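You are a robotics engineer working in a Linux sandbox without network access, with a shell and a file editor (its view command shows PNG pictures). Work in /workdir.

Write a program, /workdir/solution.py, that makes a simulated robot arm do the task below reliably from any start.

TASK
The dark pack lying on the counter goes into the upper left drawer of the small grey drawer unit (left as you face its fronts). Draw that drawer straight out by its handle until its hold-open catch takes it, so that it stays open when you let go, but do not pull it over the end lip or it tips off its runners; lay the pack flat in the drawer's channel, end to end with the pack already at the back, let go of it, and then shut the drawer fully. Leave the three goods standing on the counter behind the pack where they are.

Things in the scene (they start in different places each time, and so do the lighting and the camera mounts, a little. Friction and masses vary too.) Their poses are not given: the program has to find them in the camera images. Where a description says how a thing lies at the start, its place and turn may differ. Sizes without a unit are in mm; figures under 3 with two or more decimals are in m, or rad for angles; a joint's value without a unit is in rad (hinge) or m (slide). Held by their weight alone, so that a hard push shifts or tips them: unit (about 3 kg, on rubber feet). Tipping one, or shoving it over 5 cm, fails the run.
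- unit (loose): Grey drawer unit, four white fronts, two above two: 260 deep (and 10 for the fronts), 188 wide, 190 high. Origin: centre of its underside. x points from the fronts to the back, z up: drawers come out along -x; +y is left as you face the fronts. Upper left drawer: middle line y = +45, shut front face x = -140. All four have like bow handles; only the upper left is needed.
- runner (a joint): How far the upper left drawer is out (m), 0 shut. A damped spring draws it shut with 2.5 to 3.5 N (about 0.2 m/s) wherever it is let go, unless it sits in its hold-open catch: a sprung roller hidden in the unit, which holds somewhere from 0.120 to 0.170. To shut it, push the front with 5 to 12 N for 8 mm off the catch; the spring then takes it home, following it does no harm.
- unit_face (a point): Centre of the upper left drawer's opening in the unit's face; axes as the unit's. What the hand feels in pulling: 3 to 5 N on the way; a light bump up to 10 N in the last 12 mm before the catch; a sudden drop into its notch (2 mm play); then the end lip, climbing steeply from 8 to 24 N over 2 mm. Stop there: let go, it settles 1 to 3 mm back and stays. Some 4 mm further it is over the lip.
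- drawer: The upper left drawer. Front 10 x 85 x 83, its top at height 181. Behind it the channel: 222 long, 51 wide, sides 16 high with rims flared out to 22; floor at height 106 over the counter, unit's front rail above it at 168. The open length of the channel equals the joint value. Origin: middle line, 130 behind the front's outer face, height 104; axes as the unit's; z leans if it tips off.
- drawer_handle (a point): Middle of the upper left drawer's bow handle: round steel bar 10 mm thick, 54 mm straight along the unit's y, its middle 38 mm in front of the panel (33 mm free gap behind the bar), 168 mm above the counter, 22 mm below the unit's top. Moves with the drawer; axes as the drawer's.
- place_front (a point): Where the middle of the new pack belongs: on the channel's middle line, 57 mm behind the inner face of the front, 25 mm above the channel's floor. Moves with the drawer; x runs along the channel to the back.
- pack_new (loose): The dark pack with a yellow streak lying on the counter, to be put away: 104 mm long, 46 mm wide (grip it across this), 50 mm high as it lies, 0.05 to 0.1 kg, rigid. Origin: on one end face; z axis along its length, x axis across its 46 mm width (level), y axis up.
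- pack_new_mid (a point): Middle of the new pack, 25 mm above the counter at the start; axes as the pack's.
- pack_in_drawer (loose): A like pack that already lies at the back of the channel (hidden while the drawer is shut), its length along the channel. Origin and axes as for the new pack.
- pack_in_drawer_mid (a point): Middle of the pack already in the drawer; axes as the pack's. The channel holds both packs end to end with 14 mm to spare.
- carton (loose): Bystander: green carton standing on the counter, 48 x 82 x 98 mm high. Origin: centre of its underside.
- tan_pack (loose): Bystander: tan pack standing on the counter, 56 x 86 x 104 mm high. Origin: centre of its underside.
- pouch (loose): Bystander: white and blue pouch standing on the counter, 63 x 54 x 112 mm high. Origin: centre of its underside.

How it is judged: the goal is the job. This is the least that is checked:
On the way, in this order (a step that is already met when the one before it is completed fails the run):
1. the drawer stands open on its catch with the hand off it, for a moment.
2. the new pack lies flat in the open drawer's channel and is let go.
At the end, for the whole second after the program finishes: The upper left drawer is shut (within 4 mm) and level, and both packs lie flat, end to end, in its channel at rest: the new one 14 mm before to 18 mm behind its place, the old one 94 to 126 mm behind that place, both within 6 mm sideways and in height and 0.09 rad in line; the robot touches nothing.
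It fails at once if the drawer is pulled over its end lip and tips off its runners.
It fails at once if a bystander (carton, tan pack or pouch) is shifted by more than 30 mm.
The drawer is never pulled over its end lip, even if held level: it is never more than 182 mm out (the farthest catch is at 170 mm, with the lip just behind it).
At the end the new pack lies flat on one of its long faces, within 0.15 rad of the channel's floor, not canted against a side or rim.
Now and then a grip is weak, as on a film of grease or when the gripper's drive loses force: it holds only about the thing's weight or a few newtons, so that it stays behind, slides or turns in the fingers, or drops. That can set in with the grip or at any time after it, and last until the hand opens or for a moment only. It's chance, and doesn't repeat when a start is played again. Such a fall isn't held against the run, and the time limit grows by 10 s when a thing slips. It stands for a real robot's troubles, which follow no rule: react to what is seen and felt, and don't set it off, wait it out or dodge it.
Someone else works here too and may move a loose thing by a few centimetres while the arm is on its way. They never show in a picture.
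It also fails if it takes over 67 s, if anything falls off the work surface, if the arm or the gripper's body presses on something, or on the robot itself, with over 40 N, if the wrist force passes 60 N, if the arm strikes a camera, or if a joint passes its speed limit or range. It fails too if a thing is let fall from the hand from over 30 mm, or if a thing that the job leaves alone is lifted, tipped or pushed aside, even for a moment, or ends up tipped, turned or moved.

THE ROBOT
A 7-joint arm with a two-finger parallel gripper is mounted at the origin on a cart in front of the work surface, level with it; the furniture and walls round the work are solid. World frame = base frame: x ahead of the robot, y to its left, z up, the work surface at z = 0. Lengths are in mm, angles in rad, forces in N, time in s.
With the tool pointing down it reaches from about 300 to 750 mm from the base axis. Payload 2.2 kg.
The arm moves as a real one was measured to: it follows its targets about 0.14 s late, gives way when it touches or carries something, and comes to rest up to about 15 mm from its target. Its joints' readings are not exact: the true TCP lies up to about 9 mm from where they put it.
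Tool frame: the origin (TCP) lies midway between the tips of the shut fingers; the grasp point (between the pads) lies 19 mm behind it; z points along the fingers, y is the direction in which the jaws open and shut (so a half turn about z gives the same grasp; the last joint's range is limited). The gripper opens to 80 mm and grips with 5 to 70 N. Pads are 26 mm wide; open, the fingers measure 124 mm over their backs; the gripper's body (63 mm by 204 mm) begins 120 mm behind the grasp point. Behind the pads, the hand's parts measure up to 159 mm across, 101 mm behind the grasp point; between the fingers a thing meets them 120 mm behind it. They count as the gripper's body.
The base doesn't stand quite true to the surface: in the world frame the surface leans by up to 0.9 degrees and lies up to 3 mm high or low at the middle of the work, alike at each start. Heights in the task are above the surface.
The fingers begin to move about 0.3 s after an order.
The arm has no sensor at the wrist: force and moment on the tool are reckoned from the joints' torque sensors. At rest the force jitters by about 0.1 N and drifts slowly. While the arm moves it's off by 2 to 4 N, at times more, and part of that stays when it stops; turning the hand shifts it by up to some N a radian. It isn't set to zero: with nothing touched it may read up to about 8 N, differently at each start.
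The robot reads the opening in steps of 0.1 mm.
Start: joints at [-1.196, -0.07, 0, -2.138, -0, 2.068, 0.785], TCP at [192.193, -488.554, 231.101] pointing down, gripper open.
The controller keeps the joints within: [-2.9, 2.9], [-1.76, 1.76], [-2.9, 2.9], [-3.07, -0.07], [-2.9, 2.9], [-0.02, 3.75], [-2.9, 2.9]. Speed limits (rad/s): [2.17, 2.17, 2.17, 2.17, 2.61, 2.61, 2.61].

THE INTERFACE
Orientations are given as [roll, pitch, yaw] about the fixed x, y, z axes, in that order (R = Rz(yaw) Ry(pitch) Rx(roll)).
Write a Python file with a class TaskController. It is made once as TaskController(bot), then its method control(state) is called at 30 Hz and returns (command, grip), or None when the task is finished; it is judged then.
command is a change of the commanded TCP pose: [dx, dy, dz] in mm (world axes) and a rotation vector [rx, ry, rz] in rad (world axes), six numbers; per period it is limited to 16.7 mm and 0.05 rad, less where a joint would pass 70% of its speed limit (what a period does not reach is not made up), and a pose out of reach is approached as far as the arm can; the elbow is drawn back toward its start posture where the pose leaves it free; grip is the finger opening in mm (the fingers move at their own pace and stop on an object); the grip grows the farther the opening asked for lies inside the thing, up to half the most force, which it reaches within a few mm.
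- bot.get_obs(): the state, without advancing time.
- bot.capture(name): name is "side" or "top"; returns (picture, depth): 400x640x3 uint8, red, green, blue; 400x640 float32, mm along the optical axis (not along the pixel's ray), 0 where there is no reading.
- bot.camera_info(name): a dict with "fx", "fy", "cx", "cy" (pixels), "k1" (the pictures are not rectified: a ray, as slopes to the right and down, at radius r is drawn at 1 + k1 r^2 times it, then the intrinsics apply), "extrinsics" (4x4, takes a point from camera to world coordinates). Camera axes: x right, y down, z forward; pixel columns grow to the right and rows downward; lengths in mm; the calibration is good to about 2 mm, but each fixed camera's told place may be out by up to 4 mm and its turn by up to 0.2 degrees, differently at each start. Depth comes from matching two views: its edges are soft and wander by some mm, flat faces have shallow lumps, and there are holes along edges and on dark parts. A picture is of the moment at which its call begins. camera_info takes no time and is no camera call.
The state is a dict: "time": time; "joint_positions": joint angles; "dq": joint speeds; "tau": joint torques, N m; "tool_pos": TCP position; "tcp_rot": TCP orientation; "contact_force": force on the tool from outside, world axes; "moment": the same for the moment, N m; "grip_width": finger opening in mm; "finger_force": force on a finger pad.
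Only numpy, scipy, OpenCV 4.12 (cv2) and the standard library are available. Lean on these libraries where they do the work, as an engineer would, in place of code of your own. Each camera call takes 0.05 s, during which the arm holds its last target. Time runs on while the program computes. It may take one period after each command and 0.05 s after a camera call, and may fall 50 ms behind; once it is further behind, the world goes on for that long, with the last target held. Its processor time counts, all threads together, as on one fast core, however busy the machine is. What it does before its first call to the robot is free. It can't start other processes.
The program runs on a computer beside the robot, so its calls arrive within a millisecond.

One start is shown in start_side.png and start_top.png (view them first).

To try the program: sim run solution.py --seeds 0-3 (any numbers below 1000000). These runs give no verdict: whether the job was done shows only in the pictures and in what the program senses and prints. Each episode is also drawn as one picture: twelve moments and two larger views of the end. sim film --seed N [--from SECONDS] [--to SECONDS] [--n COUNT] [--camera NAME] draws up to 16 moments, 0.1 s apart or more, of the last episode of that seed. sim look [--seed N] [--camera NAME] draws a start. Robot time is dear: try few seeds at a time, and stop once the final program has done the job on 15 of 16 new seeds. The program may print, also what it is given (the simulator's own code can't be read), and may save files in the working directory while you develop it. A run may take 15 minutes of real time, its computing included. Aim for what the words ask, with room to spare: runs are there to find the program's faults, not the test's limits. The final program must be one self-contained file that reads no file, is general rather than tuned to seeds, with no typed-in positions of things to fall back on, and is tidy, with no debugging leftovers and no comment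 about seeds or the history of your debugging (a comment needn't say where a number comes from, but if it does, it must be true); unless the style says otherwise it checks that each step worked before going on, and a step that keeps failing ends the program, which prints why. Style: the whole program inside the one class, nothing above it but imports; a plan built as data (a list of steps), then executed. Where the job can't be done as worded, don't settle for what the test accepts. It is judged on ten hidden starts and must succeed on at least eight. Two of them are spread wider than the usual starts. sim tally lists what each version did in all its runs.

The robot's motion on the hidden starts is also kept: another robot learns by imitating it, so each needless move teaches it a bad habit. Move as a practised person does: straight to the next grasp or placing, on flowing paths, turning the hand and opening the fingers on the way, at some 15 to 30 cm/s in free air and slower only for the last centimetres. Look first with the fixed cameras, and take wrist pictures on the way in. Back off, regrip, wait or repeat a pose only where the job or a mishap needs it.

View /workdir/start_side.png

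View /workdir/start_top.png

```bash
cd /workdir; ls -la; sim --help; sim run --help; sim look --help; sim film --help; nproc; python3 -c "import numpy,scipy,cv2;print(numpy.__version__,scipy.__version__,cv2.__version__)"; python3 -c "import matplotlib"
```

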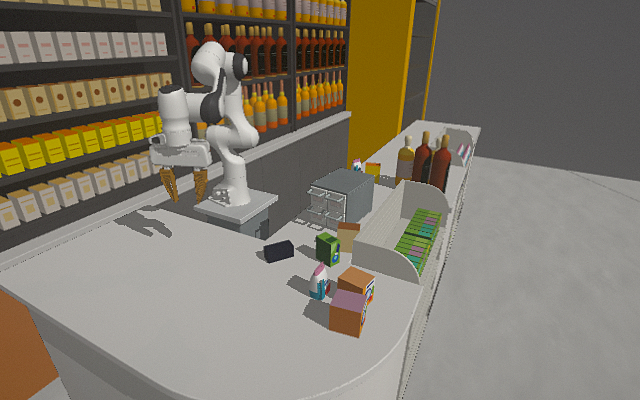

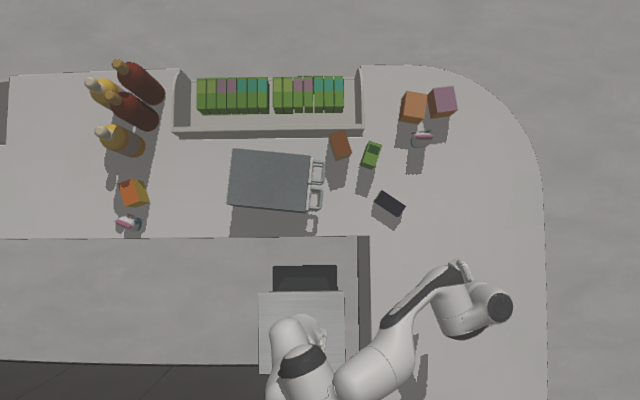

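```text
total 652
drwxr-xr-x  3 agent agent   4096 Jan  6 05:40 .
drwxr-xr-x 23 root  root    4096 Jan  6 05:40 ..
drwxr-xr-x  2 agent agent   4096 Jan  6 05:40 pics
-rw-r--r--  1 agent agent 417326 Jan  1  1970 start_side.png
-rw-r--r--  1 agent agent 235987 Jan  1  1970 start_top.png
usage: sim [-h] {run,look,film,tally} ...

positional arguments:
  {run,look,film,tally}

options:
  -h, --help            show this help message and exit
usage: sim run [-h] [--seeds SEEDS] [--film] program

positional arguments:
  program

options:
  -h, --help     show this help message and exit
  --seeds SEEDS
  --film
usage: sim look [-h] [--seed SEED] [--camera CAMERA]

options:
  -h, --help       show this help message and exit
  --seed SEED
  --camera CAMERA
usage: sim film [-h] [--seed SEED] [--from START] [--to STOP] [--n N]
                [--camera CAMERA]

options:
  -h, --help       show this help message and exit
  --seed SEED
  --from START
  --to STOP
  --n N
  --camera CAMERA
4
2.3.5 1.16.1 4.12.0
Traceback (most recent call last):
  File "<string>", line 1, in <module>
    import matplotlib
ModuleNotFoundError: No module named 'matplotlib'
```

```bash
cd /workdir; mkdir -p dev; cat > dev/grab.py <<'E'
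import numpy as np, pickle, time, os
class TaskController:
    def __init__(s,bot):
        s.bot=bot
        d={}
        for n in ("top","side"):
            d[n]=[bot.capture(n) for _ in range(3)]; d[n+"_i"]=bot.camera_info(n)
        d['obs']=bot.get_obs()
        k=len([f for f in os.listdir('/workdir/dev') if f.startswith('cap')])
        pickle.dump(d,open('/workdir/dev/cap%d.pkl'%k,'wb'))
        print(k,d['obs'],d['top_i'],d['side_i'])
    def control(s,st): return None
E
sim run dev/grab.py --seeds 0-5; ls dev pics; sim tally
```

```text
seed 0: ran (1.6 s)
  peaks (forces smoothed over 0.04 s; joint_speed as a share of its limit): {'wrist_N': 0.05, 'joint_speed': 0.0}
  printed:
    3 {'time': 0.3, 'joint_positions': array([-1.19600826e+00, -7.07100309e-02, -3.55366303e-06, -2.13828793e+00,
            7.26371292e-06,  2.06786829e+00,  7.84999909e-01]), 'dq': array([ 2.05490618e-03,  5.59475950e-04, -9.03356745e-04, -2.61458453e-03,
           -8.10378793e-04,  3.45536623e-04, -7.69121563e-05]), 'tau': array([-5.37544145e-01, -2.83891398e+01, -6.50203373e-01,  2.34907765e+01,
            3.10477503e-01,  2.59781376e+00,  1.68261559e-02]), 'tool_pos': array([ 192.17498979, -488.52065639,  231.27823984]), 'tcp_rot': array([-3.14158602e+00, -2.90392790e-04, -1.19601518e+00]), 'contact_force': array([ 1.42115423,  0.77535037, -1.51222933]), 'moment': array([ 0.11705533, -0.16863713,  0.02256171]), 'finger_force': 0.0, 'grip_width': 80.497} {'fx': 444.85608412398466, 'fy': 444.85608412398466, 'cx': 314.8186054967305, 'cy': 195.42993763948846, 'k1': -0.09493078783257812, 'extrinsics': array([[ 4.12166770e-03, -9.97942444e-01,  6.39835123e-02,
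             4.13050296e+02],
           [-9.99989681e-01, -4.23544483e-03, -1.64268870e-03,
            -4.37187874e+01],
           [ 1.91030741e-03, -6.39760815e-02, -9.97949604e-01,
             1.64552794e+03],
           [ 0.00000000e+00,  0.00000000e+00,  0.00000000e+00,
             1.00000000e+00]])} {'fx': 346.0291622168741, 'fy': 346.0291622168741, 'cx': 318.60450770329373, 'cy': 204.63588731819928, 'k1': -0.029249387360408916, 'extrinsics': array([[ 8.89574650e-01,  1.70539361e-01, -4.23760863e-01,
             1.10503859e+03],
           [ 4.55939638e-01, -3.88072333e-01,  8.00948757e-01,
            -1.23245512e+03],
           [-2.78565775e-02, -9.05713084e-01, -4.22974964e-01,
             7.36461471e+02],
           [ 0.00000000e+00,  0.00000000e+00,  0.00000000e+00,
             1.00000000e+00]])}
seed 1: ran (1.6 s)
  peaks (forces smoothed over 0.04 s; joint_speed as a share of its limit): {'wrist_N': 0.05, 'joint_speed': 0.0}
  printed:
    2 {'time': 0.3, 'joint_positions': array([-1.19599914e+00, -7.07181170e-02, -1.06696336e-06, -2.13829396e+00,
           -2.76347371e-06,  2.06786393e+00,  7.84995126e-01]), 'dq': array([ 1.12741692e-05, -7.63729826e-04,  1.04539980e-04,  1.06472384e-03,
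           -1.32817301e-03,  1.43390791e-03,  1.33548561e-03]), 'tau': array([  1.00206483, -28.050255  ,   0.96834221,  22.33147117,
             0.63845558,   2.16990143,  -0.08706995]), 'tool_pos': array([ 192.17733944, -488.51641621,  231.27929929]), 'tcp_rot': array([ 3.14159030e+00, -2.88095128e-04, -1.19599402e+00]), 'contact_force': array([-0.53924927, -2.34682068, -0.44383815]), 'moment': array([-0.01646157,  0.01508783, -0.0627098 ]), 'finger_force': 0.0, 'grip_width': 80.497} {'fx': 444.85608412398466, 'fy': 444.85608412398466, 'cx': 314.8186054967305, 'cy': 195.42993763948846, 'k1': -0.09493078783257812, 'extrinsics': array([[-1.93086060e-02, -9.98903624e-01,  4.26465414e-02,
             4.15268874e+02],
           [-9.99795545e-01,  1.90345449e-02, -6.82311805e-03,
            -5.51655115e+01],
           [ 6.00387985e-03, -4.27695670e-02, -9.99066923e-01,
             1.64261276e+03],
           [ 0.00000000e+00,  0.00000000e+00,  0.00000000e+00,
             1.00000000e+00]])} {'fx': 346.0291622168741, 'fy': 346.0291622168741, 'cx': 318.60450770329373, 'cy': 204.63588731819928, 'k1': -0.029249387360408916, 'extrinsics': array([[ 8.81021551e-01,  1.95924678e-01, -4.30597895e-01,
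             1.12281068e+03],
           [ 4.72673434e-01, -4.02112936e-01,  7.84146040e-01,
            -1.22724648e+03],
           [-1.95154237e-02, -8.94381746e-01, -4.46878552e-01,
             7.59232050e+02],
           [ 0.00000000e+00,  0.00000000e+00,  0.00000000e+00,
             1.00000000e+00]])}
seed 2: ran (1.6 s)
  peaks (forces smoothed over 0.04 s; joint_speed as a share of its limit): {'wrist_N': 0.05, 'joint_speed': 0.0}
  printed:
    1 {'time': 0.3, 'joint_positions': array([-1.19600046e+00, -7.07095066e-02, -4.23820998e-06, -2.13829418e+00,
            3.58234741e-06,  2.06786058e+00,  7.85000856e-01]), 'dq': array([-0.00043478, -0.00106296, -0.00144999,  0.00209441, -0.00209109,
           -0.00124326, -0.00041956]), 'tau': array([  0.33931228, -28.52632605,   0.32004813,  23.55034899,
             0.44084011,   2.51639476,  -0.09581308]), 'tool_pos': array([ 192.17580844, -488.51485083,  231.27437927]), 'tcp_rot': array([-3.14158920e+00, -2.75909752e-04, -1.19600725e+00]), 'contact_force': array([-0.20187148,  0.12062677, -1.83097465]), 'moment': array([ 0.04120958, -0.14262215, -0.01378075]), 'finger_force': 0.0, 'grip_width': 80.497} {'fx': 444.85608412398466, 'fy': 444.85608412398466, 'cx': 314.8186054967305, 'cy': 195.42993763948846, 'k1': -0.09493078783257812, 'extrinsics': array([[-2.91251220e-02, -9.97710348e-01,  6.10392359e-02,
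             4.00074466e+02],
           [-9.99569142e-01,  2.92930146e-02,  1.85733902e-03,
            -6.17229403e+01],
           [-3.64110959e-03, -6.09588415e-02, -9.98133639e-01,
             1.66941458e+03],
           [ 0.00000000e+00,  0.00000000e+00,  0.00000000e+00,
             1.00000000e+00]])} {'fx': 346.0291622168741, 'fy': 346.0291622168741, 'cx': 318.60450770329373, 'cy': 204.63588731819928, 'k1': -0.029249387360408916, 'extrinsics': array([[ 8.91121876e-01,  1.72178687e-01, -4.19828896e-01,
             1.12727964e+03],
           [ 4.53119546e-01, -3.86946151e-01,  8.03091124e-01,
            -1.23353334e+03],
           [-2.41760000e-02, -9.05884747e-01, -4.22833709e-01,
             7.53919597e+02],
           [ 0.00000000e+00,  0.00000000e+00,  0.00000000e+00,
             1.00000000e+00]])}
seed 3: ran (1.6 s)
  peaks (forces smoothed over 0.04 s; joint_speed as a share of its limit): {'wrist_N': 0.05, 'joint_speed': 0.0}
  printed:
    0 {'time': 0.3, 'joint_positions': array([-1.19599240e+00, -7.07107056e-02, -5.25174733e-06, -2.13829380e+00,
            1.03711892e-05,  2.06786609e+00,  7.85002183e-01]), 'dq': array([ 8.39359515e-04, -5.61035744e-05, -8.30320255e-04, -2.43787593e-03,
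            5.20210085e-05, -8.13168070e-04,  7.96751593e-04]), 'tau': array([ -0.30477702, -26.39895017,  -0.3860039 ,  21.76536193,
             0.46743626,   2.22711086,   0.04587293]), 'tool_pos': array([ 192.18145776, -488.51477821,  231.2756692 ]), 'tcp_rot': array([-3.14158316e+00, -2.82990881e-04, -1.19600477e+00]), 'contact_force': array([0.75550467, 1.0215759 , 2.0656685 ]), 'moment': array([-0.0184239 , -0.07161914,  0.03973791]), 'finger_force': 0.0, 'grip_width': 80.497} {'fx': 444.85608412398466, 'fy': 444.85608412398466, 'cx': 314.8186054967305, 'cy': 195.42993763948846, 'k1': -0.09493078783257812, 'extrinsics': array([[-1.26176338e-02, -9.98703778e-01,  4.93108414e-02,
             4.15506544e+02],
           [-9.99915883e-01,  1.27503623e-02,  2.37802824e-03,
            -6.22754663e+01],
           [-3.00367688e-03, -4.92766884e-02, -9.98780650e-01,
             1.66458761e+03],
           [ 0.00000000e+00,  0.00000000e+00,  0.00000000e+00,
             1.00000000e+00]])} {'fx': 346.0291622168741, 'fy': 346.0291622168741, 'cx': 318.60450770329373, 'cy': 204.63588731819928, 'k1': -0.029249387360408916, 'extrinsics': array([[ 8.89799406e-01,  2.10825006e-01, -4.04734276e-01,
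             1.10484807e+03],
           [ 4.56144361e-01, -3.84140045e-01,  8.02725823e-01,
            -1.23688453e+03],
           [ 1.37600334e-02, -8.98882218e-01, -4.37974222e-01,
             7.50508868e+02],
           [ 0.00000000e+00,  0.00000000e+00,  0.00000000e+00,
             1.00000000e+00]])}
seed 4: ran (1.6 s)
  peaks (forces smoothed over 0.04 s; joint_speed as a share of its limit): {'wrist_N': 0.05, 'joint_speed': 0.0}
  printed:
    5 {'time': 0.3, 'joint_positions': array([-1.19599904e+00, -7.07101377e-02, -2.04646120e-06, -2.13829412e+00,
            1.05464644e-06,  2.06786770e+00,  7.84997565e-01]), 'dq': array([-3.15845359e-04, -1.05146354e-03,  8.04904322e-04, -9.82788748e-04,
           -2.38365292e-04,  9.20662529e-05,  2.61936298e-05]), 'tau': array([  1.9094476 , -27.7757429 ,   1.88030382,  22.82671049,
             1.2675689 ,   2.40867858,   0.12951808]), 'tool_pos': array([ 192.17785482, -488.51653035,  231.27536568]), 'tcp_rot': array([-3.14159158e+00, -2.83717696e-04, -1.19599915e+00]), 'contact_force': array([-3.28527026, -1.28984425, -0.35844267]), 'moment': array([-0.20420509,  0.48839669,  0.16857861]), 'finger_force': 0.0, 'grip_width': 80.497} {'fx': 444.85608412398466, 'fy': 444.85608412398466, 'cx': 314.8186054967305, 'cy': 195.42993763948846, 'k1': -0.09493078783257812, 'extrinsics': array([[-3.15402159e-02, -9.97356564e-01,  6.54606686e-02,
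             4.17021555e+02],
           [-9.99484926e-01,  3.10837511e-02, -7.98016896e-03,
            -5.66694261e+01],
           [ 5.92431077e-03, -6.56786478e-02, -9.97823240e-01,
             1.64006626e+03],
           [ 0.00000000e+00,  0.00000000e+00,  0.00000000e+00,
             1.00000000e+00]])} {'fx': 346.0291622168741, 'fy': 346.0291622168741, 'cx': 318.60450770329373, 'cy': 204.63588731819928, 'k1': -0.029249387360408916, 'extrinsics': array([[ 8.81649176e-01,  2.15381781e-01, -4.19887388e-01,
             1.11192628e+03],
           [ 4.71738143e-01, -3.78560522e-01,  7.96338531e-01,
            -1.22528726e+03],
           [ 1.25640227e-02, -9.00168106e-01, -4.35361374e-01,
             7.59854471e+02],
           [ 0.00000000e+00,  0.00000000e+00,  0.00000000e+00,
             1.00000000e+00]])}
seed 5: ran (1.6 s)
  peaks (forces smoothed over 0.04 s; joint_speed as a share of its limit): {'wrist_N': 0.05, 'joint_speed': 0.0}
  printed:
    4 {'time': 0.3, 'joint_positions': array([-1.19599159e+00, -7.07061321e-02,  6.77286183e-06, -2.13829119e+00,
            2.13705597e-06,  2.06786967e+00,  7.84997602e-01]), 'dq': array([0.00051427, 0.00064055, 0.0008382 , 0.00261043, 0.00142826,
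           0.00192241, 0.00106995]), 'tau': array([ 7.98867601e-01, -2.75951412e+01,  7.62228542e-01,  2.24135515e+01,
            9.95261751e-01,  2.13383732e+00,  7.22080801e-03]), 'tool_pos': array([ 192.18649469, -488.51468906,  231.27480159]), 'tcp_rot': array([-3.14159125e+00, -2.84620050e-04, -1.19598346e+00]), 'contact_force': array([-0.71860981, -1.08202275, -0.47747534]), 'moment': array([-0.41410567,  0.27453509, -0.00457679]), 'finger_force': 0.0, 'grip_width': 80.497} {'fx': 444.85608412398466, 'fy': 444.85608412398466, 'cx': 314.8186054967305, 'cy': 195.42993763948846, 'k1': -0.09493078783257812, 'extrinsics': array([[-1.84903587e-02, -9.97343849e-01,  7.04510655e-02,
             3.91129829e+02],
           [-9.99826243e-01,  1.82777138e-02, -3.66183845e-03,
            -5.61107149e+01],
           [ 2.36442764e-03, -7.05065328e-02, -9.97508515e-01,
             1.66976639e+03],
           [ 0.00000000e+00,  0.00000000e+00,  0.00000000e+00,
             1.00000000e+00]])} {'fx': 346.0291622168741, 'fy': 346.0291622168741, 'cx': 318.60450770329373, 'cy': 204.63588731819928, 'k1': -0.029249387360408916, 'extrinsics': array([[ 8.85575252e-01,  1.73182202e-01, -4.31003942e-01,
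             1.13470259e+03],
           [ 4.63684940e-01, -3.84408362e-01,  7.98264673e-01,
            -1.23725054e+03],
           [-2.74362857e-02, -9.06773476e-01, -4.20724511e-01,
             7.43877906e+02],
           [ 0.00000000e+00,  0.00000000e+00,  0.00000000e+00,
             1.00000000e+00]])}
6 run
dev:
cap0.pkl
cap1.pkl
cap2.pkl
cap3.pkl
cap4.pkl
cap5.pkl
grab.py

pics:
version 1, dev/grab.py: 6 runs, on seeds 0-5; peak wrist force 0 N, highest fall 0 mm, largest shift of a thing to be left alone 0 mm
The program as it stands hasn't run.
```

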